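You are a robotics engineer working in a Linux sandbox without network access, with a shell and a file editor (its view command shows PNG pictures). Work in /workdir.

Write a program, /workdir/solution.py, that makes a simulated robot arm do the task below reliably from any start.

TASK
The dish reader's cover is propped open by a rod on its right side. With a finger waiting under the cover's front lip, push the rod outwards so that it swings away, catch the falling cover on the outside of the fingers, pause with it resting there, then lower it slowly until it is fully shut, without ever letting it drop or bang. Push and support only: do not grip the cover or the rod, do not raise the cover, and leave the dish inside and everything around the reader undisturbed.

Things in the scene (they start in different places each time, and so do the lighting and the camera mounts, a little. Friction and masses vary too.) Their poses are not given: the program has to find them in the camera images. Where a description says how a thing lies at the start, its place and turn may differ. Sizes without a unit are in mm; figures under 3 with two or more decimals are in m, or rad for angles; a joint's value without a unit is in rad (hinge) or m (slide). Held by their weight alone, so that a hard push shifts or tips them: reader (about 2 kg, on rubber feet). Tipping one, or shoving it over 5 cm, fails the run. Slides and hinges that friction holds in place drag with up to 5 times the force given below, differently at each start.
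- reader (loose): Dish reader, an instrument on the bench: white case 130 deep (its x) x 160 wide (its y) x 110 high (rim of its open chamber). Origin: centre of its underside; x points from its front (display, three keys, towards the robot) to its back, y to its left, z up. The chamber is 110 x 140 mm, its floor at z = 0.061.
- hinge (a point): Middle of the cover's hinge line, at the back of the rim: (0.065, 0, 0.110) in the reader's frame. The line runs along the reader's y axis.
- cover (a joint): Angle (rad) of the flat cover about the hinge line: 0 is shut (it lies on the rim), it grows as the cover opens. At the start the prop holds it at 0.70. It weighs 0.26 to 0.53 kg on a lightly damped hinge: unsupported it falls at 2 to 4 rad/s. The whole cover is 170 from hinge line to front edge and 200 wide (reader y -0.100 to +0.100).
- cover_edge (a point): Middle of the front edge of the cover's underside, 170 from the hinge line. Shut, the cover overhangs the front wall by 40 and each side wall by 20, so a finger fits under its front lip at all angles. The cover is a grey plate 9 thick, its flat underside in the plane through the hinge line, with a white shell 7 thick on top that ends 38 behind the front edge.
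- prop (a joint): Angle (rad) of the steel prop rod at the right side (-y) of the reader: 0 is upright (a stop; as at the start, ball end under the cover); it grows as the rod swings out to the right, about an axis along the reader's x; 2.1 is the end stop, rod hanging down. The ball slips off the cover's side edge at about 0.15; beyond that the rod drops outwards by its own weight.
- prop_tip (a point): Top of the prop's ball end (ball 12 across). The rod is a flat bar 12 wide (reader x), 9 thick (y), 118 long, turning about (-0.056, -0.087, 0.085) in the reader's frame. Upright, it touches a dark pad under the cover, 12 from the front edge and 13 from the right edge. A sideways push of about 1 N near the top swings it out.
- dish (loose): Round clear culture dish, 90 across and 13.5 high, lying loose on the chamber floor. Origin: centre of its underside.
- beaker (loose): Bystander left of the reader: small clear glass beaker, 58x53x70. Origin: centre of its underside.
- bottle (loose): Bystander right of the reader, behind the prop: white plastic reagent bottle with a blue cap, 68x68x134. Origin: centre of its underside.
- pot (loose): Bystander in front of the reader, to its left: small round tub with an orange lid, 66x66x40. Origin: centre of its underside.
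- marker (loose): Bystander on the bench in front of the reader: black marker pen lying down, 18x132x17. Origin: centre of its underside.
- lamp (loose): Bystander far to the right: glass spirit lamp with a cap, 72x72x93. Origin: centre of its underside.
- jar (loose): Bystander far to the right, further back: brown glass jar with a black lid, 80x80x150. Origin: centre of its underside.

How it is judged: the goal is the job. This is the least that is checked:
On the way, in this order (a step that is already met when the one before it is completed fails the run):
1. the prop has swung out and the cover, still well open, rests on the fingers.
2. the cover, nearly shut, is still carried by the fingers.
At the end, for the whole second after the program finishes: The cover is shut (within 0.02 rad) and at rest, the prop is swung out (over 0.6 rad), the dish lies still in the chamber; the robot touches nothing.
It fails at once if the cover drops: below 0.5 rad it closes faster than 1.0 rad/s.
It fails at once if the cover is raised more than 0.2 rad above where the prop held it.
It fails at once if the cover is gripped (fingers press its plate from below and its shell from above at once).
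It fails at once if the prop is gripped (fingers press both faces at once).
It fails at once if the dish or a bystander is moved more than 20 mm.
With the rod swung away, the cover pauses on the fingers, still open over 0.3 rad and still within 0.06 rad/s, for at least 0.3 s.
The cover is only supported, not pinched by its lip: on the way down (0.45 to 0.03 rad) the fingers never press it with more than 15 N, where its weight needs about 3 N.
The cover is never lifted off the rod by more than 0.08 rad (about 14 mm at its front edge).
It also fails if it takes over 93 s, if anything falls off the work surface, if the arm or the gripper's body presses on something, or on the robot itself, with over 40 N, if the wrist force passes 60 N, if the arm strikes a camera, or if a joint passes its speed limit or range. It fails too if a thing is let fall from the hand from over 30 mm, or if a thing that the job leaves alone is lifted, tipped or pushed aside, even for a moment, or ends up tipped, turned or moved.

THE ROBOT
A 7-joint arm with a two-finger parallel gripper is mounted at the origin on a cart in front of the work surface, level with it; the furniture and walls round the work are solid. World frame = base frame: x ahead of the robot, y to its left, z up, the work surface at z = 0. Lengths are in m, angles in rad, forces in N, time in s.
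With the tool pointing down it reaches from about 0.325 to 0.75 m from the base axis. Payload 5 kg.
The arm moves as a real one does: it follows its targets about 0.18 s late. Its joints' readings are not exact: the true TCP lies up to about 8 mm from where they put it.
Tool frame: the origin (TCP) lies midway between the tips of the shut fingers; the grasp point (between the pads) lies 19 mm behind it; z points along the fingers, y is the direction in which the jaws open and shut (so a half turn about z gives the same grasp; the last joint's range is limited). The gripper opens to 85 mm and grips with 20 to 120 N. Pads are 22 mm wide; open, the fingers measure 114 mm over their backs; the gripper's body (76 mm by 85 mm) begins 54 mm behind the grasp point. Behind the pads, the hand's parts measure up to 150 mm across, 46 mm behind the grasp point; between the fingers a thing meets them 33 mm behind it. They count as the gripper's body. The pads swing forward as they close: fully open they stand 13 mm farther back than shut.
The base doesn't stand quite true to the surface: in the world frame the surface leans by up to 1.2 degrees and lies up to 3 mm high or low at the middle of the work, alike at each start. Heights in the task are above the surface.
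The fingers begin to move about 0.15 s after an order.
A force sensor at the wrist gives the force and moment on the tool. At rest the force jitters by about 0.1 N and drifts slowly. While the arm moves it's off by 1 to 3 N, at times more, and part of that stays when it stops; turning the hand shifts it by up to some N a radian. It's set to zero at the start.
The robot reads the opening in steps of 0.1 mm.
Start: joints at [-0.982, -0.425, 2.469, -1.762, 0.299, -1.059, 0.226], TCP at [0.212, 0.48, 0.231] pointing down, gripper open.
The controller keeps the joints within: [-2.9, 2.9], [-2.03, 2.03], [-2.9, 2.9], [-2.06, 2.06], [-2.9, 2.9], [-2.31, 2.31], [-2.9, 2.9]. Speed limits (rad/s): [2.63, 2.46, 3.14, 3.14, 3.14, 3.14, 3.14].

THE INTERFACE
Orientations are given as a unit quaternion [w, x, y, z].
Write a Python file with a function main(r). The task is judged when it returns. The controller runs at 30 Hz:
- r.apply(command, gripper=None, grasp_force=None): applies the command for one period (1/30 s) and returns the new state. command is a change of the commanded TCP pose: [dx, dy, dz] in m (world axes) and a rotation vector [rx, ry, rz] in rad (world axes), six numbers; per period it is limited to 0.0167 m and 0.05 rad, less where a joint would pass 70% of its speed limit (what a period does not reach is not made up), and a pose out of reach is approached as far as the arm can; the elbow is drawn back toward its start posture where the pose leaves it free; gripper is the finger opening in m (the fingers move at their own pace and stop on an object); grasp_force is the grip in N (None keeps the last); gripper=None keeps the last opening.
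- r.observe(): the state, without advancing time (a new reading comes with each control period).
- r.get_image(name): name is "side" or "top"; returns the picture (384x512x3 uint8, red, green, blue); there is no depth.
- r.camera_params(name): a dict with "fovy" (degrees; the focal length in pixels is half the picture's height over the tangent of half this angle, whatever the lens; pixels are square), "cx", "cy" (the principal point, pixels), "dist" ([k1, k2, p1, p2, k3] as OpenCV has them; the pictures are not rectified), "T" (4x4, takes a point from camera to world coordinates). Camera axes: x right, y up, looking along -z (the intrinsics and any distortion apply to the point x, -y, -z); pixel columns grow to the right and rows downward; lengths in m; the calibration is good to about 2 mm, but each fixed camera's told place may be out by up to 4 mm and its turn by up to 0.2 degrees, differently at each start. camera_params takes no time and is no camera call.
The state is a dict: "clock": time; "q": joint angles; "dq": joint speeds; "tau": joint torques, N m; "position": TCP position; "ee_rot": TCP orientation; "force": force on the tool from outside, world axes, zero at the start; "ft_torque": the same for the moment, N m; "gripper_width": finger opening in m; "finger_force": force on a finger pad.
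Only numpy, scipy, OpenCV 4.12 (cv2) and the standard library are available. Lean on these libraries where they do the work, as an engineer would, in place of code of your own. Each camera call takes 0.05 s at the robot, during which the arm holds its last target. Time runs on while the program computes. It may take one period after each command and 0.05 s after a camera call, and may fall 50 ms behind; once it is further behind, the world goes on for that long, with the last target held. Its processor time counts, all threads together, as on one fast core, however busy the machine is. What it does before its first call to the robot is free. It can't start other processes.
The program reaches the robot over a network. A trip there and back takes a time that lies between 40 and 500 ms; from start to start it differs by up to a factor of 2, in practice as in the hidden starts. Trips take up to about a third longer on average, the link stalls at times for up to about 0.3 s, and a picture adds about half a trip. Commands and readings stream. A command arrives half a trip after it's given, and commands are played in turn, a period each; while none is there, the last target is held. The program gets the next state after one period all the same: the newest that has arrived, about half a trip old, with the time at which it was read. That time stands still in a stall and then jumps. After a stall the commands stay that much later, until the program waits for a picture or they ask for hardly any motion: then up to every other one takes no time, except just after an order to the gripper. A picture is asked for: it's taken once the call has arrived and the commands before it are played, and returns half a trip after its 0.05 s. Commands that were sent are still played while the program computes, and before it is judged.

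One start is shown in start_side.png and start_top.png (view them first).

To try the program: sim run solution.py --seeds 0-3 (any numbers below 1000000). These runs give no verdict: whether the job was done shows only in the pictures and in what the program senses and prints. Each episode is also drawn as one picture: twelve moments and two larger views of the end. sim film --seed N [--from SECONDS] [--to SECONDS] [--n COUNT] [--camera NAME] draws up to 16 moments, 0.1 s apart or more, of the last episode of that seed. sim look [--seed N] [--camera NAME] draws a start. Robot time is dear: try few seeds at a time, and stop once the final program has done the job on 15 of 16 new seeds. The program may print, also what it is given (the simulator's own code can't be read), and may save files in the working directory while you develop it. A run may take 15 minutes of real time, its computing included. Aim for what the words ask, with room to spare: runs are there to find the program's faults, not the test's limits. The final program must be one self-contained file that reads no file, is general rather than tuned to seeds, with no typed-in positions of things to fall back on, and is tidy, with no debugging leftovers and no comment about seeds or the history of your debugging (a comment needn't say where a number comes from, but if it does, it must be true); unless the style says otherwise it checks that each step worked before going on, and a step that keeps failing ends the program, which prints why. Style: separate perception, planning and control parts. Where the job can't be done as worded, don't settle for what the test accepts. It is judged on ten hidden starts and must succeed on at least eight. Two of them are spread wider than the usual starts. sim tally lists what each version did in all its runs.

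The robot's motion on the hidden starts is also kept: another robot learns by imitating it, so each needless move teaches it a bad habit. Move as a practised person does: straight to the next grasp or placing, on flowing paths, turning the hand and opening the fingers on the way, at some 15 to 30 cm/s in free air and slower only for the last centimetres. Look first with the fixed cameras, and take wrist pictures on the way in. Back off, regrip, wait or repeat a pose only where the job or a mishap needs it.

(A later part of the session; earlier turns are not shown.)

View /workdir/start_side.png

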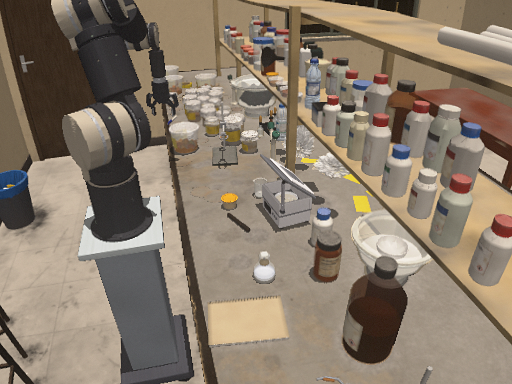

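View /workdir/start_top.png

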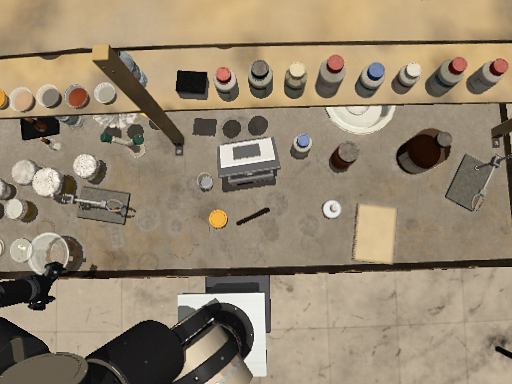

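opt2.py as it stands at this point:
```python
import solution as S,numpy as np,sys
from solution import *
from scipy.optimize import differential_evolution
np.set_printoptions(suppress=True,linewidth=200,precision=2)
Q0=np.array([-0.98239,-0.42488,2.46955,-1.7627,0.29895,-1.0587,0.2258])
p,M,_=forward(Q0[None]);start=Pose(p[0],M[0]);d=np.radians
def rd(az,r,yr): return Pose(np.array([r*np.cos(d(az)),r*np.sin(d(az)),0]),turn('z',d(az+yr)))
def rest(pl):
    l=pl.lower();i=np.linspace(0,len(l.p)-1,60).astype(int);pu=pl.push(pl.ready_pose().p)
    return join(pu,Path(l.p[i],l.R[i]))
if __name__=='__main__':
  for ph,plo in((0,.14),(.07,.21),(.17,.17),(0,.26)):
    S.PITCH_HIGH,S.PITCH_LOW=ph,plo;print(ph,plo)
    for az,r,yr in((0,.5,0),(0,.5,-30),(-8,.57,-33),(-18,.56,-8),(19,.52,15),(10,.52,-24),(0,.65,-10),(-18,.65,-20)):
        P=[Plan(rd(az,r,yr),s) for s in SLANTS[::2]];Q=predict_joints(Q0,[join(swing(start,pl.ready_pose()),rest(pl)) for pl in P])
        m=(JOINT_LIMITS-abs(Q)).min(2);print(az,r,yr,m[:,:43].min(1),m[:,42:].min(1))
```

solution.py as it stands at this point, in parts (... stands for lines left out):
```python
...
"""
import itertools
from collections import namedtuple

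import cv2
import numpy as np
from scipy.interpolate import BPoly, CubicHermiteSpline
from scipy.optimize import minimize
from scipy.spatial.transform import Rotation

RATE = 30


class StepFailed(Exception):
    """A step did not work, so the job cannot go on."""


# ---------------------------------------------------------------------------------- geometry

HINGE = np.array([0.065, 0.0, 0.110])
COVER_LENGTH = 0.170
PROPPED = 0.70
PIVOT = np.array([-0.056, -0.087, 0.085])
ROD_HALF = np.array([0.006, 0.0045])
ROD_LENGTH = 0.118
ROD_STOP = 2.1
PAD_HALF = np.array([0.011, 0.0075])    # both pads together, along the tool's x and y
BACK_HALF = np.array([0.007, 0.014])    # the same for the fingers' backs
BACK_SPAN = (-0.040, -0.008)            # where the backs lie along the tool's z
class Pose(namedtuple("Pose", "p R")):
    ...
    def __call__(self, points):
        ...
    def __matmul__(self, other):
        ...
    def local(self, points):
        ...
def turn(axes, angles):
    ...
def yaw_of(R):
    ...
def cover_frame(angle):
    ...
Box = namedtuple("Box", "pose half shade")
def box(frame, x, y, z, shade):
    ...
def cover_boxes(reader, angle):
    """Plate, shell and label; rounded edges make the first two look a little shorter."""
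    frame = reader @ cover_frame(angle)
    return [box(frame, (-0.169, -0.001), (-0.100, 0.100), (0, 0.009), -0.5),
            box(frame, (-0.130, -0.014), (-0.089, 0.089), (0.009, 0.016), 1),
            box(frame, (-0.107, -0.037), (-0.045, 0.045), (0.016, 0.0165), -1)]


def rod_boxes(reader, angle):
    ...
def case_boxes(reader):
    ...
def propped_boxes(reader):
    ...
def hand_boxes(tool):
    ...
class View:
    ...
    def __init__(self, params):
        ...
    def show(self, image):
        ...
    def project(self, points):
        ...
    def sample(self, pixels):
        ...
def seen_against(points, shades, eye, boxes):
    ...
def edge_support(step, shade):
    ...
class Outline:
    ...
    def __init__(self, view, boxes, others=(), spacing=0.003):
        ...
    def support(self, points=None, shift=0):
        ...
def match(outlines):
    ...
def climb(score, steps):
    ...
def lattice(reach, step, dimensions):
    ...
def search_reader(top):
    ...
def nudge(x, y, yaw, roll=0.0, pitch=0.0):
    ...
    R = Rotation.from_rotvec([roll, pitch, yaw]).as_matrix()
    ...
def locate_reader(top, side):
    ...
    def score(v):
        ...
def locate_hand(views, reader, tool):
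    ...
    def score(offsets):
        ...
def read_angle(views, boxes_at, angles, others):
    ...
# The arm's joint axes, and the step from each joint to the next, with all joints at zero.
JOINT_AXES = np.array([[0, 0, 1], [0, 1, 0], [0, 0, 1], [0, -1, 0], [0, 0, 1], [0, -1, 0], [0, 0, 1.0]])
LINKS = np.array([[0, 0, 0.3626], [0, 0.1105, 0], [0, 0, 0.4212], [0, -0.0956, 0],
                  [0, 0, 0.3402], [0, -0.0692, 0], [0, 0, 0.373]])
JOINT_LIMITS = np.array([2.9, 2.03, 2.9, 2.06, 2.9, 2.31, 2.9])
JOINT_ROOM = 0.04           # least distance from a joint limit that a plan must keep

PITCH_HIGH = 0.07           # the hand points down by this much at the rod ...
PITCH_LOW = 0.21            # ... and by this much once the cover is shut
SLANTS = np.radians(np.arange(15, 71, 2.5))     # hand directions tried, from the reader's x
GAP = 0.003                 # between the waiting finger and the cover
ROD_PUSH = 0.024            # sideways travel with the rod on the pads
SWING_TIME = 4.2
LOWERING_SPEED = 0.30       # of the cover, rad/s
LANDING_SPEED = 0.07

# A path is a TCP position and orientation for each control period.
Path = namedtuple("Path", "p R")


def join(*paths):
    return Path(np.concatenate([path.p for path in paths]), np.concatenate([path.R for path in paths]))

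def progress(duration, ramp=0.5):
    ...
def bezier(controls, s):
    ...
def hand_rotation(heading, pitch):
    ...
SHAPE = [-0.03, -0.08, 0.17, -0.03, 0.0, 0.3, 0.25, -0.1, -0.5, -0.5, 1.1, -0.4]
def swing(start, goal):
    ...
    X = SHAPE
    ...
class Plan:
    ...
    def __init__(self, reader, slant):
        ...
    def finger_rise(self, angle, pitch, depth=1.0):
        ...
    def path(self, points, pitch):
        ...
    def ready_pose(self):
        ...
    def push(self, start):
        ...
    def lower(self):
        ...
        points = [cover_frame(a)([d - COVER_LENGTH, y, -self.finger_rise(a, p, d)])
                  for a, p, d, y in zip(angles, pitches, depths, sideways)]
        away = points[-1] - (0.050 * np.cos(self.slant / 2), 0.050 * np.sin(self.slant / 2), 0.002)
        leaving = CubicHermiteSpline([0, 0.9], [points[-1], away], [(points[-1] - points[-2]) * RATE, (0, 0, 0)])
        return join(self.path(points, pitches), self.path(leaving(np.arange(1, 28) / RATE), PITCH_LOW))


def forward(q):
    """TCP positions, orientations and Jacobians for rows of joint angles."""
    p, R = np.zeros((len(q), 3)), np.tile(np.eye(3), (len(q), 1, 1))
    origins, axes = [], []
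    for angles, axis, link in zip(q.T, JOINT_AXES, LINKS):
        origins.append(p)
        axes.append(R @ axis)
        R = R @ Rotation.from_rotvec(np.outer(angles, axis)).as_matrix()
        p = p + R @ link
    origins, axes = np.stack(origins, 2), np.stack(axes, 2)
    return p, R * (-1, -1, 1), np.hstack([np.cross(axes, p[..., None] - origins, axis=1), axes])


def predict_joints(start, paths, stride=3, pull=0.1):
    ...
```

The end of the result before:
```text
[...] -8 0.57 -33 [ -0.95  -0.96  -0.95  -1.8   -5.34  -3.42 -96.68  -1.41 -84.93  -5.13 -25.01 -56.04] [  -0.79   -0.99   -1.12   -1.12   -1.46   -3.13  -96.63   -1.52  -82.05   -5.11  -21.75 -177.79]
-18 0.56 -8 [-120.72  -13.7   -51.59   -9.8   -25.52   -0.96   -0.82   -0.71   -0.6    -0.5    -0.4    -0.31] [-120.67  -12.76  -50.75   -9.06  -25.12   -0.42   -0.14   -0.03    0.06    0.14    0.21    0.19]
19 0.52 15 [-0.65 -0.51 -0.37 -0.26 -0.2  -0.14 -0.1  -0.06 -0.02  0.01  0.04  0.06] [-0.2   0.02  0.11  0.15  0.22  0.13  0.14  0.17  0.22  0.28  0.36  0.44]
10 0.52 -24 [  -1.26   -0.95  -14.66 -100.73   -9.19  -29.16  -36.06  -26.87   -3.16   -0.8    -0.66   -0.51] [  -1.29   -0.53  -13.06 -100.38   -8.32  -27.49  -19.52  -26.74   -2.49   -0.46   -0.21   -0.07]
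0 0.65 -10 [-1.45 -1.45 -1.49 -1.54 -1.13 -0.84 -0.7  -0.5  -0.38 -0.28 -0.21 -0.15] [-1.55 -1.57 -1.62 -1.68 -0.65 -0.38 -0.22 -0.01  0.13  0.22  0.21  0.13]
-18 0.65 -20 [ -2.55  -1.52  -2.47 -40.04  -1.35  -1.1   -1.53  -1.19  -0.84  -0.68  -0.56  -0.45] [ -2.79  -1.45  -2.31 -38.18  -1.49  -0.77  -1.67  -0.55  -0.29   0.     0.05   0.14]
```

```bash
cd /workdir; cat > opt3.py <<'E'
from opt2 import *
seed=int(sys.argv[1]);S.PITCH_HIGH=float(sys.argv[2]);S.PITCH_LOW=.21;base=float(sys.argv[3])
PL=[]
for az,r,yr in((0,.5,-15),(-8,.57,-30),(-20,.55,-8),(19,.52,15),(10,.52,-22),(0,.65,-10),(-15,.64,-20)):
    R_=rd(az,r,yr);g=Plan(R_,.7).ready_pose().p;psi=base+(.5-np.hypot(*g[:2]))*90
    sl=np.arctan2(g[1],g[0])+d(psi)-d(az+yr);PL.append(Plan(R_,sl))
G=[pl.ready_pose() for pl in PL];RS=[rest(pl) for pl in PL];RS=[Path(r.p[::3],r.R[::3]) for r in RS]
def cost(X,v=False):
    X=X.T.reshape(-1,12);A=[];sw=[]
    for x in X:
        S.SHAPE=x
        for g,r_ in zip(G,RS): s=swing(start,g);sw.append(s);A.append(join(s,r_))
    Q=predict_joints(Q0,A);mg=(JOINT_LIMITS-abs(Q)).min(2);n=42
    c=15*np.maximum(0,.09-mg[:,:n].min(1))+10*np.maximum(0,.1-mg[:,n:].min(1))
    dq=np.diff(Q[:,:n],axis=1)*10/np.array([2.63,2.46,3.14,3.14,3.14,3.14,3.14]);mx=abs(dq).max((1,2));c+=8*np.maximum(0,mx-.5)+2*(dq**2).sum(2).mean(1)
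    p=np.array([s.p for s in sw]);Rr=np.array([s.R for s in sw]);w=np.arccos(np.clip(((Rr[:,1:]*Rr[:,:-1]).sum((2,3))-1)/2,-1,1))
    c+=200*np.maximum(0,w.max(1)-.043)+.3*w.sum(1)
    v_=np.linalg.norm(np.diff(p,axis=1),axis=2);ratio=v_.sum(1)/np.linalg.norm(p[:,-1]-p[:,0],axis=1);c+=5*ratio
    c+=30*np.maximum(0,np.minimum(np.minimum(p[...,0]-.26,p[...,1]-.2),.31-p[...,2])).max(1)
    loc=np.array([PL[i%len(PL)].reader.local(p[i]) for i in range(len(p))])
    c+=60*np.maximum(0,np.minimum(np.minimum(loc[...,0]+.085+.15*(loc[...,2]-.19),.29-loc[...,2]),.16-loc[...,1])).max(1)
    if v:
        for i in range(len(A)): print('slant %.0f'%np.degrees(PL[i].slant),Q[i,n-1],Q[i,-1],np.array([mg[i,:n].min(),mg[i,n:].min(),mx[i],w[i].max()*30,w[i].sum(),ratio[i],v_[i].max()*30]))
        print(np.c_[p[1,::3],Rr[1,::3,:,2],Q[1,:n]][::3])
    return c.reshape(len(X),-1).mean(1)
b=[(-.1,.25),(-.3,.1),(0,.3),(-.25,.1),(-.15,.3),(0,.35),(-1.2,1.2),(-1.2,1.2),(-1.5,1.5),(-1.5,1.5),(-.5,2),(-1,1.5)]
res=differential_evolution(cost,b,vectorized=True,updating='deferred',popsize=7,maxiter=130,polish=False,seed=seed,tol=1e-4)
print(sys.argv,res.fun,res.x.round(2).tolist());cost(res.x,True)
E
export OMP_NUM_THREADS=1; python3 opt3.py 1 0.0 38 >o1.txt & python3 opt3.py 2 0.0 44 >o2.txt & python3 opt3.py 3 0.1 40 >o3.txt & python3 opt3.py 4 0.1 45 >o4.txt & time wait; cat o?.txt
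```

```text
['opt3.py', '1', '0.0', '38'] 10.395806609774976 [0.09, -0.08, 0.19, -0.05, 0.09, 0.26, -0.24, -0.6, 0.09, 1.5, 0.92, 0.06]
slant 59 [-1.04  1.15 -0.08 -2.03  1.3  -1.63 -1.62] [-1.1   1.24 -0.18 -1.96  1.23 -1.5  -1.68] [0.01 0.03 0.54 1.05 2.71 1.25 0.22]
slant 71 [-1.04  1.11 -0.04 -2.04  1.5  -1.6  -1.59] [-1.09  1.25 -0.16 -2.03  1.43 -1.49 -1.72] [-0.    0.02  0.5   1.14  2.81  1.22  0.23]
slant 46 [-1.18  1.22 -0.27 -1.97  1.55 -1.82 -1.61] [-1.3   1.27 -0.26 -1.93  1.45 -1.6  -1.64] [-0.08  0.09  0.7   1.29  2.97  1.17  0.28]
slant 19 [-0.94  1.09  0.18 -2.06  1.36 -1.42 -1.54] [-0.95  1.14  0.08 -1.95  1.29 -1.3  -1.5 ] [-0.02  0.    0.49  1.    2.63  1.3   0.21]
slant 66 [-0.95  1.09  0.09 -2.08  1.29 -1.48 -1.58] [-1.    1.19 -0.03 -2.03  1.21 -1.36 -1.66] [-0.05 -0.02  0.52  0.98  2.61  1.31  0.21]
slant 40 [-0.99  1.1   0.17 -2.05  1.71 -1.42 -1.6 ] [-1.01  1.16  0.05 -2.01  1.64 -1.31 -1.61] [-0.02  0.01  0.49  1.21  2.85  1.2   0.24]
slant 53 [-1.09  1.12 -0.01 -2.02  1.73 -1.58 -1.58] [-1.14  1.21 -0.11 -2.01  1.66 -1.47 -1.64] [-0.01  0.04  0.5   1.28  2.97  1.17  0.28]
[[ 0.21  0.48  0.23 -0.   -0.   -1.   -0.98 -0.42  2.47 -1.76  0.3  -1.06  0.23]
 [ 0.21  0.48  0.24  0.02 -0.01 -1.   -0.95 -0.42  2.44 -1.77  0.29 -1.07  0.28]
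 [ 0.23  0.47  0.26  0.08 -0.03 -1.   -0.82 -0.4   2.28 -1.79  0.24 -1.11  0.51]
 [ 0.25  0.43  0.3   0.17 -0.02 -0.98 -0.56 -0.36  1.96 -1.86  0.17 -1.13  0.79]
 [ 0.27  0.39  0.34  0.24  0.05 -0.97 -0.31 -0.39  1.5  -1.94  0.2  -1.11  0.81]
 [ 0.3   0.33  0.36  0.27  0.16 -0.95 -0.2  -0.43  1.12 -1.99  0.3  -1.06  0.64]
 [ 0.33  0.27  0.38  0.29  0.29 -0.91 -0.15 -0.41  0.75 -2.01  0.41 -1.04  0.36]
 [ 0.36  0.21  0.39  0.31  0.43 -0.85 -0.13 -0.33  0.4  -2.    0.55 -1.05 -0.01]
 [ 0.38  0.15  0.39  0.35  0.56 -0.75 -0.19 -0.18  0.08 -1.96  0.74 -1.12 -0.42]
 [ 0.41  0.09  0.37  0.43  0.65 -0.63 -0.34  0.03 -0.13 -1.93  0.96 -1.24 -0.82]
 [ 0.43  0.04  0.34  0.53  0.7  -0.48 -0.56  0.28 -0.2  -1.96  1.16 -1.37 -1.14]
 [ 0.45 -0.01  0.29  0.67  0.68 -0.3  -0.78  0.58 -0.18 -2.03  1.34 -1.46 -1.39]
 [ 0.46 -0.04  0.24  0.78  0.61 -0.12 -0.95  0.9  -0.1  -2.06  1.46 -1.55 -1.54]
 [ 0.46 -0.05  0.22  0.83  0.56 -0.02 -1.03  1.09 -0.05 -2.05  1.5  -1.6  -1.59]]
['opt3.py', '2', '0.0', '44'] 8.634710324133804 [0.05, -0.09, 0.16, -0.09, 0.08, 0.26, -0.27, -0.48, -0.22, 1.5, 0.97, 0.06]
slant 65 [-1.06  1.1  -0.   -1.96  1.21 -1.6  -1.49] [-1.19  1.16 -0.   -1.93  1.07 -1.39 -1.52] [0.07 0.1  0.54 1.04 2.69 1.23 0.22]
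slant 77 [-1.06  1.07  0.03 -1.96  1.4  -1.56 -1.46] [-1.16  1.17 -0.02 -1.98  1.28 -1.37 -1.58] [0.07 0.08 0.5  1.15 2.79 1.19 0.23]
slant 52 [-1.23  1.16 -0.16 -1.9   1.44 -1.73 -1.5 ] [-1.48  1.15  0.01 -1.91  1.24 -1.38 -1.49] [-0.05  0.15  0.6   1.28  2.96  1.15  0.28]
slant 25 [-0.98  1.06  0.27 -1.99  1.25 -1.38 -1.4 ] [-1.    1.11  0.21 -1.9   1.14 -1.25 -1.36] [0.03 0.07 0.47 1.04 2.6  1.27 0.21]
slant 72 [-0.97  1.05  0.18 -2.01  1.2  -1.46 -1.44] [-1.03  1.14  0.07 -1.98  1.09 -1.31 -1.52] [0.01 0.05 0.5  1.02 2.59 1.29 0.2 ]
slant 46 [-1.03  1.08  0.24 -1.97  1.58 -1.36 -1.47] [-1.13  1.12  0.23 -1.96  1.45 -1.17 -1.47] [0.04 0.09 0.49 1.24 2.84 1.18 0.24]
slant 59 [-1.13  1.09  0.06 -1.94  1.61 -1.52 -1.46] [-1.28  1.14  0.09 -1.96  1.46 -1.28 -1.52] [0.02 0.1  0.46 1.29 2.96 1.15 0.28]
[[ 0.21  0.48  0.23 -0.   -0.   -1.   -0.98 -0.42  2.47 -1.76  0.3  -1.06  0.23]
 [ 0.21  0.48  0.24  0.01 -0.01 -1.   -0.96 -0.42  2.44 -1.76  0.29 -1.07  0.28]
 [ 0.22  0.46  0.26  0.07 -0.03 -1.   -0.84 -0.41  2.3  -1.78  0.26 -1.12  0.51]
 [ 0.24  0.43  0.29  0.13 -0.04 -0.99 -0.6  -0.36  2.   -1.85  0.21 -1.16  0.78]
 [ 0.26  0.38  0.32  0.17  0.01 -0.98 -0.35 -0.37  1.56 -1.93  0.23 -1.16  0.83]
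 [ 0.28  0.33  0.35  0.19  0.11 -0.98 -0.23 -0.41  1.17 -1.97  0.32 -1.15  0.66]
 [ 0.31  0.27  0.37  0.2   0.24 -0.95 -0.19 -0.41  0.82 -1.99  0.41 -1.15  0.39]
 [ 0.33  0.21  0.38  0.22  0.38 -0.9  -0.2  -0.34  0.49 -1.98  0.51 -1.17  0.04]
 [ 0.36  0.14  0.38  0.26  0.52 -0.81 -0.27 -0.2   0.19 -1.94  0.65 -1.22 -0.34]
 [ 0.39  0.08  0.36  0.34  0.63 -0.7  -0.41 -0.   -0.02 -1.91  0.84 -1.3  -0.72]
 [ 0.41  0.03  0.33  0.45  0.71 -0.54 -0.61  0.24 -0.11 -1.92  1.04 -1.38 -1.04]
 [ 0.44 -0.01  0.29  0.6   0.72 -0.34 -0.83  0.54 -0.1  -1.97  1.23 -1.45 -1.29]
 [ 0.45 -0.04  0.24  0.72  0.68 -0.13 -0.99  0.86 -0.03 -1.99  1.36 -1.52 -1.43]
 [ 0.46 -0.05  0.22  0.77  0.64 -0.02 -1.05  1.05  0.02 -1.97  1.4  -1.56 -1.46]]
['opt3.py', '3', '0.1', '40'] 9.954193421668759 [0.08, -0.1, 0.17, -0.12, 0.14, 0.29, -0.26, -0.61, 0.1, 1.5, 0.93, 0.01]
slant 61 [-0.98  1.05 -0.14 -2.03  1.3  -1.61 -1.53] [-1.09  1.23 -0.18 -1.93  1.21 -1.51 -1.65] [0.01 0.03 0.53 1.03 2.65 1.25 0.25]
slant 73 [-0.98  1.01 -0.1  -2.04  1.49 -1.56 -1.48] [-1.08  1.24 -0.16 -2.    1.4  -1.49 -1.69] [0.01 0.02 0.49 1.14 2.76 1.21 0.26]
slant 48 [-1.13  1.13 -0.33 -1.97  1.54 -1.77 -1.52] [-1.32  1.25 -0.23 -1.9   1.41 -1.58 -1.61] [-0.06  0.09  0.63  1.28  2.92  1.16  0.28]
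slant 21 [-0.88  0.98  0.13 -2.06  1.35 -1.39 -1.44] [-0.93  1.14  0.07 -1.92  1.26 -1.32 -1.47] [-0.02  0.    0.49  1.    2.57  1.29  0.24]
slant 68 [-0.88  0.98  0.04 -2.08  1.29 -1.46 -1.48] [-0.98  1.19 -0.03 -2.    1.18 -1.37 -1.62] [-0.04 -0.02  0.51  0.99  2.55  1.32  0.24]
slant 42 [-0.94  0.99  0.12 -2.05  1.69 -1.36 -1.48] [-1.    1.16  0.05 -1.98  1.6  -1.31 -1.56] [-0.01  0.01  0.47  1.22  2.79  1.19  0.26]
slant 55 [-1.04  1.02 -0.06 -2.02  1.71 -1.51 -1.46] [-1.14  1.2  -0.1  -1.98  1.62 -1.46 -1.6 ] [0.01 0.04 0.47 1.29 2.92 1.16 0.28]
[[ 0.21  0.48  0.23 -0.   -0.   -1.   -0.98 -0.42  2.47 -1.76  0.3  -1.06  0.23]
 [ 0.21  0.48  0.24  0.02 -0.01 -1.   -0.95 -0.42  2.44 -1.77  0.29 -1.07  0.28]
 [ 0.22  0.46  0.26  0.08 -0.03 -1.   -0.81 -0.4   2.28 -1.8   0.24 -1.11  0.52]
 [ 0.24  0.43  0.29  0.17 -0.02 -0.98 -0.55 -0.36  1.95 -1.88  0.18 -1.13  0.79]
 [ 0.26  0.39  0.33  0.23  0.04 -0.97 -0.3  -0.39  1.5  -1.94  0.21 -1.12  0.81]
 [ 0.29  0.34  0.36  0.25  0.15 -0.96 -0.18 -0.43  1.13 -1.98  0.31 -1.09  0.64]
 [ 0.31  0.29  0.38  0.25  0.28 -0.92 -0.12 -0.43  0.77 -2.    0.41 -1.09  0.37]
 [ 0.33  0.23  0.39  0.26  0.43 -0.87 -0.1  -0.36  0.43 -1.98  0.53 -1.11  0.04]
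 [ 0.35  0.17  0.39  0.29  0.56 -0.78 -0.14 -0.23  0.12 -1.95  0.69 -1.17 -0.34]
 [ 0.38  0.11  0.38  0.36  0.65 -0.67 -0.27 -0.04 -0.11 -1.93  0.88 -1.27 -0.72]
 [ 0.4   0.06  0.34  0.46  0.7  -0.54 -0.47  0.2  -0.22 -1.95  1.07 -1.37 -1.03]
 [ 0.43  0.    0.3   0.61  0.69 -0.38 -0.7   0.49 -0.23 -2.01  1.26 -1.44 -1.28]
 [ 0.45 -0.03  0.25  0.74  0.63 -0.21 -0.88  0.8  -0.16 -2.05  1.42 -1.51 -1.43]
 [ 0.46 -0.05  0.22  0.8   0.59 -0.12 -0.97  0.98 -0.1  -2.04  1.48 -1.55 -1.48]]
['opt3.py', '4', '0.1', '45'] 8.486226039553317 [0.07, -0.07, 0.16, -0.12, 0.14, 0.28, -0.16, -0.64, -0.21, 1.5, 0.89, 0.04]
slant 66 [-0.99  1.01 -0.08 -1.96  1.23 -1.59 -1.44] [-1.16  1.17 -0.03 -1.9   1.08 -1.42 -1.52] [0.06 0.1  0.52 1.04 2.55 1.24 0.25]
slant 78 [-1.    0.98 -0.04 -1.97  1.41 -1.53 -1.39] [-1.14  1.18 -0.04 -1.95  1.28 -1.4  -1.57] [0.07 0.09 0.48 1.15 2.65 1.2  0.26]
slant 53 [-1.16  1.08 -0.24 -1.9   1.45 -1.7  -1.43] [-1.47  1.15  0.01 -1.89  1.23 -1.39 -1.48] [-0.04  0.15  0.53  1.22  2.81  1.16  0.28]
slant 26 [-0.9   0.96  0.2  -1.99  1.26 -1.37 -1.34] [-0.98  1.11  0.19 -1.87  1.14 -1.27 -1.35] [0.03 0.07 0.47 1.03 2.47 1.28 0.24]
slant 73 [-0.89  0.96  0.1  -2.02  1.22 -1.45 -1.38] [-0.99  1.15  0.04 -1.95  1.09 -1.35 -1.52] [0.01 0.04 0.5  1.01 2.46 1.3  0.24]
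slant 47 [-0.97  0.97  0.18 -1.98  1.58 -1.32 -1.38] [-1.11  1.12  0.21 -1.94  1.44 -1.18 -1.45] [0.05 0.08 0.47 1.23 2.69 1.19 0.26]
slant 60 [-1.08  0.99  0.   -1.95  1.6  -1.46 -1.37] [-1.27  1.14  0.09 -1.94  1.45 -1.29 -1.5 ] [0.02 0.11 0.46 1.29 2.81 1.15 0.28]
[[ 0.21  0.48  0.23 -0.   -0.   -1.   -0.98 -0.42  2.47 -1.76  0.3  -1.06  0.23]
 [ 0.21  0.48  0.24  0.02 -0.   -1.   -0.95 -0.42  2.44 -1.77  0.29 -1.07  0.28]
 [ 0.22  0.47  0.26  0.09 -0.02 -1.   -0.81 -0.4   2.29 -1.81  0.24 -1.09  0.51]
 [ 0.24  0.44  0.29  0.17 -0.   -0.98 -0.54 -0.35  1.96 -1.89  0.16 -1.11  0.77]
 [ 0.26  0.4   0.33  0.22  0.05 -0.97 -0.28 -0.37  1.52 -1.95  0.19 -1.1   0.79]
 [ 0.28  0.35  0.36  0.23  0.15 -0.96 -0.17 -0.41  1.16 -1.98  0.29 -1.09  0.62]
 [ 0.3   0.3   0.38  0.23  0.27 -0.94 -0.12 -0.41  0.82 -1.99  0.39 -1.1   0.37]
 [ 0.33  0.24  0.39  0.22  0.4  -0.89 -0.11 -0.35  0.49 -1.97  0.51 -1.13  0.05]
 [ 0.35  0.18  0.39  0.24  0.53 -0.81 -0.17 -0.23  0.2  -1.94  0.64 -1.19 -0.3 ]
 [ 0.38  0.12  0.37  0.3   0.63 -0.71 -0.29 -0.05 -0.02 -1.91  0.81 -1.27 -0.64]
 [ 0.4   0.06  0.34  0.4   0.7  -0.59 -0.49  0.18 -0.14 -1.92  1.   -1.36 -0.95]
 [ 0.43  0.    0.3   0.56  0.72 -0.41 -0.71  0.46 -0.16 -1.97  1.19 -1.42 -1.2 ]
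 [ 0.45 -0.03  0.25  0.69  0.69 -0.23 -0.9   0.77 -0.1  -1.99  1.34 -1.49 -1.35]
 [ 0.46 -0.05  0.22  0.75  0.65 -0.12 -0.98  0.96 -0.05 -1.97  1.4  -1.53 -1.38]]

real	0m42.994s
user	2m45.729s
sys	0m0.495s
```

```bash
cd /workdir; cat > f8.py <<'E'
from opt2 import *
def ik(q,p,R):
    for _ in range(60):
        a,B,J=forward(q[None]);e=np.r_[p-a[0],Rotation.from_matrix(R@B[0].T).as_rotvec()];J=J[0].copy()
        for _ in range(2):
            dq=J.T@np.linalg.solve(J@J.T+1e-5*np.eye(6),e);bad=abs(q+dq)>JOINT_LIMITS;J[:,bad&(abs(q)>=JOINT_LIMITS-1e-9)]=0
        q=np.clip(q+dq*min(1,.1/(abs(dq).max()+1e-9)),-JOINT_LIMITS,JOINT_LIMITS)
    return q,np.linalg.norm(e)
for r,z,pt in((.42,.19,.07),(.46,.19,.07),(.46,.19,-.05),(.52,.19,.07),(.58,.19,.07),(.42,.085,.2),(.48,.085,.2)):
    q=np.array([-1,1.05,0,-1.96,1.3,-1.55,-1.45]);print(r,z,pt)
    for psi in range(46,10,-4):
        q,e=ik(q,np.array([r*np.cos(-.1),r*np.sin(-.1),z]),hand_rotation(d(psi)-.1,pt))
        if e>1e-3:break
        print('   ',psi,q,'elbow z %.2f'%(.3626+.4212*np.cos(q[1])))
E
python3 f8.py
```

```text
0.42 0.19 0.07
    46 [-1.09  1.1  -0.04 -2.02  1.33 -1.54 -1.56] elbow z 0.55
    42 [-1.03  1.15 -0.14 -2.06  1.41 -1.62 -1.66] elbow z 0.53
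    38 [-0.83  1.3  -0.41 -2.06  1.56 -1.9  -1.76] elbow z 0.47
0.46 0.19 0.07
    46 [-1.03  1.08 -0.   -1.97  1.4  -1.52 -1.48] elbow z 0.56
    42 [-1.05  1.09 -0.01 -2.04  1.45 -1.51 -1.56] elbow z 0.56
    38 [-0.93  1.16 -0.18 -2.06  1.57 -1.67 -1.64] elbow z 0.53
    34 [-0.69  1.34 -0.49 -2.06  1.76 -2.01 -1.68] elbow z 0.46
0.46 0.19 -0.05
    46 [-1.08  1.19  0.05 -1.92  1.38 -1.58 -1.53] elbow z 0.52
    42 [-1.1   1.21  0.05 -1.99  1.43 -1.57 -1.62] elbow z 0.51
    38 [-1.12  1.23  0.05 -2.05  1.48 -1.56 -1.71] elbow z 0.50
    34 [-0.95  1.32 -0.16 -2.06  1.61 -1.79 -1.79] elbow z 0.47
    30 [-0.7   1.49 -0.44 -2.06  1.81 -2.16 -1.81] elbow z 0.40
0.52 0.19 0.07
    46 [-0.96  1.06  0.05 -1.87  1.48 -1.47 -1.36] elbow z 0.57
    42 [-0.97  1.07  0.05 -1.94  1.54 -1.46 -1.44] elbow z 0.57
    38 [-0.98  1.08  0.04 -2.01  1.61 -1.46 -1.52] elbow z 0.56
    34 [-0.91  1.11 -0.06 -2.06  1.71 -1.56 -1.59] elbow z 0.55
    30 [-0.65  1.24 -0.37 -2.06  1.92 -1.88 -1.57] elbow z 0.50
0.58 0.19 0.07
    46 [-0.9   1.06  0.1  -1.75  1.53 -1.42 -1.24] elbow z 0.57
    42 [-0.91  1.06  0.09 -1.83  1.61 -1.4  -1.32] elbow z 0.57
    38 [-0.91  1.06  0.09 -1.9   1.68 -1.4  -1.4 ] elbow z 0.57
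    34 [-0.92  1.06  0.09 -1.98  1.76 -1.4  -1.49] elbow z 0.57
    30 [-0.92  1.08  0.1  -2.05  1.85 -1.41 -1.58] elbow z 0.56
    26 [-0.69  1.14 -0.17 -2.06  2.02 -1.66 -1.55] elbow z 0.54
    22 [-0.31  1.34 -0.61 -2.06  2.39 -2.06 -1.28] elbow z 0.46
0.42 0.085 0.2
    46 [-1.07  1.27 -0.04 -1.94  1.37 -1.4  -1.64] elbow z 0.49
    42 [-1.1   1.29 -0.05 -2.    1.42 -1.39 -1.72] elbow z 0.48
    38 [-1.13  1.31 -0.05 -2.06  1.48 -1.39 -1.81] elbow z 0.47
    34 [-0.94  1.43 -0.28 -2.06  1.64 -1.67 -1.89] elbow z 0.42
    30 [-0.67  1.66 -0.57 -2.06  1.87 -2.11 -1.87] elbow z 0.33
0.48 0.085 0.2
    46 [-0.99  1.23  0.01 -1.86  1.44 -1.37 -1.52] elbow z 0.50
    42 [-1.01  1.24  0.01 -1.93  1.51 -1.36 -1.6 ] elbow z 0.50
    38 [-1.03  1.26  0.01 -1.99  1.58 -1.36 -1.68] elbow z 0.49
    34 [-1.05  1.29  0.02 -2.05  1.65 -1.37 -1.78] elbow z 0.48
    30 [-0.84  1.39 -0.22 -2.06  1.82 -1.66 -1.8 ] elbow z 0.44
    26 [-0.5   1.61 -0.59 -2.06  2.14 -2.14 -1.64] elbow z 0.35
```

```bash
cd /workdir; python3 - <<'E'
s=open('solution.py').read()
a=s.index('SHAPE = [');b=s.index('def forward(q)')
s=s[:a]+'''SHAPE = [0.1, 0.0, 0.16, 0.8, -0.1, 0.28, -0.5, -0.2, -0.2, 1.5, 0.9, 0.0]


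def swing(start, goal):
    """One arc round the base from the start, hand pointing down, to goal.

    The wrist is so far behind the TCP that a level hand must come from the right, with the upper
    arm leaning forward. The arc keeps the wrist high and turns the hand early, which tips the
    upper arm over to that side.
    """
    X = SHAPE
    s = progress(SWING_TIME, 0.25)
    (b0, *first), (b1, *last) = ((np.arctan2(y, x), np.hypot(x, y), z) for x, y, z in (start.p, goal.p))
    bearing = b0 + (b1 - b0) * bezier([0, X[0], X[3], 1], s)
    radius, height = bezier([first, np.add(first, X[1:3]), np.add(last, X[4:6]), last], s).T
    points = np.c_[radius * np.cos(bearing), radius * np.sin(bearing), height]

    # Seen from the turning bearing, the hand's turn is a spin about the vertical and then a tilt.
    begin, end = turn("z", -b0) @ start.R, turn("z", -b1) @ goal.R
    tilt = Rotation.align_vectors(end[:, 2], begin[:, 2])[0]
    spin = yaw_of(tilt.inv().as_matrix() @ end @ begin.T)
    tilt = tilt.as_rotvec()
    tilts = bezier([np.zeros(3), (X[6], X[7], 0), tilt + (X[8], X[9], 0), tilt], s)
    spins = bezier([0, X[10], spin + X[11], spin], s)
    return Path(points, turn("z", bearing) @ Rotation.from_rotvec(tilts).as_matrix() @ turn("z", spins) @ begin)


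def finger_rise(rotation, angle, depth=1.0, inset=1.0):
    """How far the upper finger stands above the TCP, square to a cover at this angle.

    Only the part under the cover counts: the TCP is depth behind its front edge and inset from
    its right edge.
    """
    ridge = RIDGE @ rotation.T @ turn("y", angle)
    return ridge[(ridge[:, 0] > -depth) & (ridge[:, 1] > -inset), 2].max()


class Plan:
    """The moves at the reader, for a hand that points slant to the left of the reader's x."""

    def __init__(self, reader, slant):
        self.reader, self.slant = reader, slant
        self.at_rod = hand_rotation(slant, PITCH_HIGH)
        cos, sin = np.cos(slant), np.sin(slant)
        overlap = np.clip(0.030 * cos, 0.011, 0.020)        # of the pads' right corner past the rod's front
        x = PIVOT[0] - ROD_HALF[0] + overlap - PAD_HALF[0] * sin
        y = PIVOT[1] + ROD_HALF[1] + PAD_HALF[0] * cos + overlap * sin / cos
        below = finger_rise(self.at_rod, PROPPED) + GAP
        z = HINGE[2] + (HINGE[0] - x) * np.tan(PROPPED) - below / np.cos(PROPPED)
        self.waiting = np.array([x, y + 0.009, z])
        self.pushed = np.array([x, min(y - ROD_PUSH, LAST_INSET - COVER_HALF - 0.004), z])
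        standing_off = self.waiting - (overlap + 0.022, 0, 0)
        self.ready = reader @ Pose(standing_off, hand_rotation(slant + EASING, PITCH_HIGH))

    def path(self, points, rotations):
        return Path(self.reader(points), self.reader.R @ np.broadcast_to(rotations, (len(points), 3, 3)))

    def push(self, start):
        """In under the lip, left of the rod, and on round to the right through the rod."""
        s = progress(2.0, 0.3)
        curve = CubicHermiteSpline([0, 0.55, 1], [self.reader.local(start), self.waiting - 0.002 * np.array([1, 1, 0]), self.pushed],
                                   [(0.10, 0, 0), (0.02, -0.03, 0), (0, -0.06, 0)])
        eased = EASING * (1 - np.minimum(s / 0.55, 1)) ** 2
        return self.path(curve(s), hand_rotation(self.slant + eased, PITCH_HIGH))

    def lower(self):
        """Down along the lip's arc, slowly through the landing, and out from under the lip."""
        start = cover_frame(PROPPED).local(self.pushed)
        first = PROPPED + (start[2] + finger_rise(self.at_rod, PROPPED)) / -start[0]
        near, clear = 0.035, -0.035
        fall = 1.5 * (first - near) / LOWERING_SPEED
        times = np.array([0, fall, fall + (near - clear) / LANDING_SPEED])
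        timing = CubicHermiteSpline(times, [first, near, clear], [0, -LANDING_SPEED, -LANDING_SPEED])
        angles = timing(np.arange(0, times[-1], 1 / RATE))

        def blend(high, low):
            return np.interp(angles, [near, first], [low, high])

        rotations = hand_rotation(blend(self.slant, self.slant + EASING), blend(PITCH_HIGH, PITCH_LOW))
        depths = blend(cover_frame(first).local(self.pushed)[0] + COVER_LENGTH, LAST_DEPTH)
        insets = blend(self.pushed[1] + COVER_HALF, LAST_INSET)
        rises = gaussian_filter1d([finger_rise(*at) for at in zip(rotations, angles, depths, insets)], 3, mode="nearest")
        points = HINGE + Rotation.from_euler("y", angles).apply(np.c_[depths - COVER_LENGTH, insets - COVER_HALF, -rises])
        away = points[-1] - 0.050 * rotations[-1][:, 2] * (1, 1, 0) - (0.010, 0, 0.002)
        leaving = CubicHermiteSpline([0, 0.9], [points[-1], away], [(points[-1] - points[-2]) * RATE, (0, 0, 0)])
        return join(self.path(points, rotations), self.path(leaving(np.arange(1, 28) / RATE), rotations[-1]))


'''+s[b:]
s=s.replace("from scipy.optimize","from scipy.ndimage import gaussian_filter1d\nfrom scipy.optimize")
s=s.replace("COVER_LENGTH = 0.170\n","COVER_LENGTH = 0.170\nCOVER_HALF = 0.100\n").replace("(-0.100, 0.100), (0, 0.009)","(-COVER_HALF, COVER_HALF), (0, 0.009)")
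s=s.replace("np.arange(15, 71, 2.5)","np.arange(15, 76, 3)")
s=s.replace("SWING_TIME = 4.2\n","""EASING = 0.09               # extra slant away from the rod, where the arm is more cramped
LAST_DEPTH = 0.018          # of the TCP behind the shut cover's front edge
LAST_INSET = 0.022          # ... and from its right edge
SWING_TIME = 4.2
""")
s=s.replace("# A path is a TCP","""# Points of the upper finger that the cover may rest on, in the tool frame.
RIDGE = np.array([(side * BACK_HALF[0], BACK_HALF[1], z) for side in (-1, 0, 1) for z in np.linspace(*BACK_SPAN, 33)]
                 + [(side * PAD_HALF[0], PAD_HALF[1], 0) for side in (-1, 1)])

# A path is a TCP""")
s=s.replace("PITCH_HIGH = 0.07","PITCH_HIGH = 0.04")
open('solution.py','w').write(s)
E
sed -i 's/\.ready_pose()/.ready/g' opt2.py opt3.py
sed -i 's/^b=\[.*/b=[(0,.6),(-.15,.15),(0,.3),(.4,1.05),(-.2,.1),(0,.35),(-1.5,1.5),(-1.5,1.5),(-1.5,1.5),(-1,2.5),(-2.5,1.5),(-1.5,2)]/; s/-d(az+yr);PL/-d(az+yr)-S.EASING;PL/; s/(-20,.55,-8)/(-20,.55,-8),(-18,.53,15)/; s/maxiter=130/maxiter=170/' opt3.py
export OMP_NUM_THREADS=1; python3 opt3.py 1 0.04 43 >o1.txt & python3 opt3.py 2 0.04 43 >o2.txt & python3 opt3.py 3 0.04 46 >o3.txt & python3 opt3.py 4 0.04 46 >o4.txt & time wait; cat o1.txt o3.txt; head -9 o2.txt o4.txt
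```

```text
['opt3.py', '1', '0.04', '43'] 7.645798659652272 [0.23, -0.14, 0.25, 0.53, -0.17, 0.16, -1.45, -0.1, 0.72, 0.73, -0.49, 1.81]
slant 59 [-0.99  1.1  -0.1  -1.96  1.26 -1.64 -1.52] [-1.15  1.18 -0.07 -1.82  1.11 -1.49 -1.47] [0.09 0.08 0.5  1.14 3.   1.2  0.23]
slant 71 [-0.99  1.06 -0.05 -1.97  1.45 -1.59 -1.47] [-1.13  1.19 -0.1  -1.85  1.3  -1.48 -1.49] [0.09 0.07 0.49 1.18 3.03 1.16 0.26]
slant 46 [-1.28  1.1  -0.11 -1.94  1.42 -1.64 -1.49] [-1.44  1.17 -0.07 -1.82  1.26 -1.46 -1.45] [0.09 0.09 0.5  1.26 3.18 1.12 0.3 ]
slant 18 [-1.34  1.09 -0.07 -1.92  1.42 -1.61 -1.44] [-1.47  1.16 -0.03 -1.82  1.28 -1.44 -1.42] [0.09 0.07 0.49 1.27 3.21 1.11 0.31]
slant 18 [-0.79  1.06  0.03 -1.95  1.35 -1.53 -1.43] [-0.88  1.15  0.02 -1.83  1.23 -1.4  -1.4 ] [0.09 0.04 0.48 1.11 2.92 1.26 0.23]
slant 66 [-0.8   1.07 -0.05 -1.98  1.29 -1.6  -1.49] [-0.93  1.18 -0.07 -1.83  1.15 -1.48 -1.48] [0.08 0.06 0.5  1.12 2.92 1.28 0.22]
slant 40 [-0.91  1.05  0.08 -1.96  1.65 -1.45 -1.45] [-1.02  1.14  0.04 -1.87  1.5  -1.33 -1.44] [0.09 0.08 0.5  1.21 3.02 1.15 0.29]
slant 53 [-1.1   1.06  0.01 -1.96  1.64 -1.52 -1.45] [-1.23  1.16 -0.03 -1.87  1.48 -1.4  -1.46] [0.09 0.09 0.5  1.27 3.12 1.12 0.32]
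[[ 0.21  0.48  0.23 -0.   -0.   -1.   -0.98 -0.42  2.47 -1.76  0.3  -1.06  0.23]
 [ 0.21  0.47  0.24  0.04 -0.01 -1.   -0.93 -0.41  2.43 -1.78  0.26 -1.07  0.28]
 [ 0.22  0.45  0.27  0.18 -0.07 -0.98 -0.7  -0.36  2.26 -1.85  0.11 -1.13  0.48]
 [ 0.24  0.41  0.31  0.32 -0.13 -0.94 -0.39 -0.3   1.96 -1.93 -0.05 -1.23  0.65]
 [ 0.26  0.36  0.35  0.34 -0.13 -0.93 -0.13 -0.31  1.53 -1.97 -0.06 -1.26  0.55]
 [ 0.27  0.31  0.37  0.27 -0.04 -0.96 -0.03 -0.35  1.14 -1.96  0.06 -1.24  0.27]
 [ 0.29  0.26  0.38  0.16  0.16 -0.97 -0.   -0.33  0.76 -1.94  0.24 -1.22 -0.09]
 [ 0.31  0.22  0.37  0.08  0.41 -0.91 -0.04 -0.23  0.38 -1.91  0.48 -1.24 -0.51]
 [ 0.33  0.18  0.36  0.07  0.67 -0.74 -0.19 -0.02  0.08 -1.91  0.77 -1.34 -0.96]
 [ 0.35  0.14  0.33  0.16  0.85 -0.51 -0.43  0.27 -0.05 -1.95  0.99 -1.48 -1.34]
 [ 0.38  0.09  0.3   0.32  0.91 -0.27 -0.66  0.58 -0.06 -1.97  1.13 -1.56 -1.55]
 [ 0.42  0.04  0.26  0.52  0.85 -0.11 -0.84  0.84 -0.04 -1.96  1.24 -1.6  -1.59]
 [ 0.45 -0.02  0.23  0.69  0.72 -0.05 -0.94  1.   -0.05 -1.96  1.37 -1.6  -1.53]
 [ 0.46 -0.05  0.21  0.77  0.64 -0.04 -0.99  1.06 -0.05 -1.97  1.44 -1.59 -1.48]]
['opt3.py', '3', '0.04', '46'] 7.190923024639573 [0.2, -0.14, 0.21, 0.63, -0.14, 0.13, -1.2, -0.09, 0.51, 0.79, -0.67, 1.99]
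slant 62 [-1.07  1.05  0.03 -1.95  1.18 -1.56 -1.43] [-1.22  1.13  0.07 -1.81  1.   -1.41 -1.37] [0.09 0.09 0.5  1.15 2.9  1.15 0.22]
slant 74 [-1.07  1.03  0.09 -1.96  1.38 -1.49 -1.41] [-1.21  1.14  0.05 -1.84  1.19 -1.38 -1.4 ] [0.09 0.08 0.47 1.21 2.91 1.12 0.23]
slant 49 [-1.36  1.06  0.02 -1.93  1.34 -1.55 -1.42] [-1.54  1.13  0.09 -1.82  1.14 -1.36 -1.35] [0.09 0.11 0.48 1.27 3.07 1.1  0.26]
slant 21 [-1.44  1.05  0.08 -1.91  1.32 -1.5  -1.37] [-1.57  1.12  0.13 -1.81  1.16 -1.33 -1.32] [0.09 0.09 0.47 1.28 3.1  1.09 0.28]
slant 21 [-0.88  1.03  0.17 -1.94  1.26 -1.44 -1.36] [-0.97  1.11  0.17 -1.82  1.11 -1.31 -1.31] [0.09 0.06 0.48 1.12 2.81 1.19 0.2 ]
slant 69 [-0.88  1.03  0.09 -1.97  1.21 -1.51 -1.41] [-1.    1.13  0.07 -1.83  1.04 -1.39 -1.38] [0.09 0.07 0.49 1.11 2.82 1.21 0.2 ]
slant 43 [-1.01  1.03  0.22 -1.94  1.54 -1.34 -1.39] [-1.13  1.11  0.21 -1.86  1.36 -1.2  -1.36] [0.09 0.1  0.47 1.24 2.9  1.12 0.26]
slant 56 [-1.2   1.03  0.15 -1.94  1.54 -1.41 -1.4 ] [-1.34  1.12  0.14 -1.86  1.35 -1.27 -1.38] [0.09 0.11 0.48 1.29 3.   1.1  0.29]
[[ 0.21  0.48  0.23 -0.   -0.   -1.   -0.98 -0.42  2.47 -1.76  0.3  -1.06  0.23]
 [ 0.21  0.48  0.24  0.03 -0.01 -1.   -0.93 -0.41  2.43 -1.78  0.27 -1.07  0.28]
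 [ 0.22  0.45  0.26  0.15 -0.06 -0.99 -0.73 -0.36  2.27 -1.85  0.14 -1.11  0.47]
 [ 0.24  0.41  0.3   0.26 -0.11 -0.96 -0.44 -0.29  1.98 -1.94 -0.01 -1.19  0.65]
 [ 0.26  0.36  0.33  0.27 -0.1  -0.96 -0.19 -0.28  1.56 -1.97 -0.01 -1.22  0.55]
 [ 0.28  0.31  0.35  0.2  -0.01 -0.98 -0.11 -0.3   1.19 -1.96  0.11 -1.21  0.26]
 [ 0.3   0.27  0.35  0.1   0.17 -0.98 -0.11 -0.27  0.84 -1.94  0.28 -1.2  -0.11]
 [ 0.33  0.22  0.35  0.04  0.41 -0.91 -0.18 -0.16  0.51 -1.92  0.5  -1.23 -0.54]
 [ 0.35  0.18  0.34  0.05  0.65 -0.76 -0.34  0.02  0.27 -1.92  0.74 -1.3  -0.97]
 [ 0.38  0.13  0.31  0.15  0.83 -0.54 -0.56  0.27  0.15 -1.94  0.94 -1.39 -1.32]
 [ 0.4   0.08  0.29  0.31  0.9  -0.32 -0.77  0.55  0.12 -1.96  1.08 -1.45 -1.52]
 [ 0.43  0.03  0.25  0.5   0.85 -0.15 -0.93  0.8   0.11 -1.96  1.19 -1.48 -1.55]
 [ 0.46 -0.02  0.23  0.66  0.75 -0.07 -1.02  0.96  0.1  -1.95  1.3  -1.49 -1.48]
 [ 0.47 -0.04  0.21  0.74  0.67 -0.04 -1.06  1.02  0.09 -1.96  1.37 -1.49 -1.42]]
==> o2.txt <==
['opt3.py', '2', '0.04', '43'] 7.641616655099057 [0.23, -0.13, 0.25, 0.53, -0.17, 0.16, -1.44, -0.11, 0.7, 0.73, -0.47, 1.84]
slant 59 [-0.98  1.1  -0.11 -1.96  1.26 -1.65 -1.52] [-1.14  1.18 -0.08 -1.82  1.11 -1.49 -1.47] [0.09 0.08 0.5  1.14 3.   1.2  0.23]
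slant 71 [-0.99  1.07 -0.06 -1.97  1.46 -1.59 -1.47] [-1.12  1.19 -0.11 -1.85  1.3  -1.48 -1.49] [0.09 0.07 0.49 1.2  3.03 1.16 0.26]
slant 46 [-1.28  1.11 -0.12 -1.94  1.42 -1.65 -1.49] [-1.44  1.17 -0.07 -1.82  1.26 -1.47 -1.45] [0.09 0.09 0.5  1.27 3.18 1.12 0.3 ]
slant 18 [-1.34  1.09 -0.08 -1.92  1.43 -1.62 -1.45] [-1.47  1.16 -0.04 -1.81  1.28 -1.44 -1.42] [0.1  0.08 0.49 1.29 3.21 1.12 0.31]
slant 18 [-0.79  1.06  0.03 -1.95  1.36 -1.54 -1.44] [-0.88  1.15  0.02 -1.83  1.23 -1.4  -1.41] [0.09 0.05 0.49 1.11 2.92 1.26 0.23]
slant 66 [-0.79  1.07 -0.05 -1.98  1.29 -1.6  -1.49] [-0.92  1.18 -0.08 -1.83  1.15 -1.48 -1.48] [0.08 0.06 0.5  1.11 2.92 1.28 0.22]
slant 40 [-0.9   1.06  0.07 -1.95  1.65 -1.46 -1.44] [-1.02  1.14  0.04 -1.87  1.5  -1.33 -1.44] [0.09 0.09 0.5  1.22 3.02 1.15 0.29]
slant 53 [-1.09  1.07  0.   -1.96  1.64 -1.52 -1.45] [-1.22  1.16 -0.03 -1.87  1.48 -1.4  -1.46] [0.09 0.09 0.5  1.28 3.12 1.12 0.32]

==> o4.txt <==
['opt3.py', '4', '0.04', '46'] 7.2013685758570904 [0.18, -0.13, 0.22, 0.61, -0.14, 0.13, -1.21, -0.12, 0.54, 0.78, -0.72, 1.93]
slant 62 [-1.06  1.05  0.02 -1.95  1.19 -1.57 -1.43] [-1.22  1.14  0.07 -1.81  1.   -1.41 -1.37] [0.09 0.09 0.49 1.12 2.89 1.15 0.21]
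slant 74 [-1.06  1.03  0.08 -1.96  1.38 -1.49 -1.41] [-1.21  1.14  0.04 -1.84  1.19 -1.38 -1.4 ] [0.09 0.08 0.48 1.18 2.91 1.12 0.24]
slant 49 [-1.35  1.07  0.01 -1.92  1.34 -1.56 -1.42] [-1.53  1.13  0.09 -1.82  1.14 -1.37 -1.35] [0.09 0.11 0.48 1.25 3.06 1.1  0.27]
slant 21 [-1.44  1.05  0.08 -1.91  1.33 -1.51 -1.37] [-1.57  1.12  0.13 -1.81  1.16 -1.33 -1.32] [0.09 0.09 0.48 1.26 3.1  1.1  0.29]
slant 21 [-0.87  1.03  0.16 -1.94  1.26 -1.45 -1.36] [-0.97  1.11  0.17 -1.82  1.11 -1.31 -1.31] [0.09 0.06 0.47 1.09 2.81 1.2  0.2 ]
slant 69 [-0.88  1.03  0.08 -1.97  1.21 -1.51 -1.41] [-1.    1.13  0.07 -1.83  1.04 -1.39 -1.38] [0.09 0.07 0.49 1.08 2.81 1.21 0.2 ]
slant 43 [-1.    1.03  0.21 -1.94  1.55 -1.35 -1.39] [-1.13  1.11  0.21 -1.86  1.36 -1.2  -1.36] [0.09 0.1  0.48 1.21 2.89 1.12 0.27]
slant 56 [-1.19  1.04  0.13 -1.94  1.54 -1.42 -1.4 ] [-1.33  1.12  0.13 -1.85  1.35 -1.27 -1.38] [0.09 0.11 0.48 1.26 3.   1.1  0.3 ]

real	1m16.849s
user	5m2.811s
sys	0m0.484s
```

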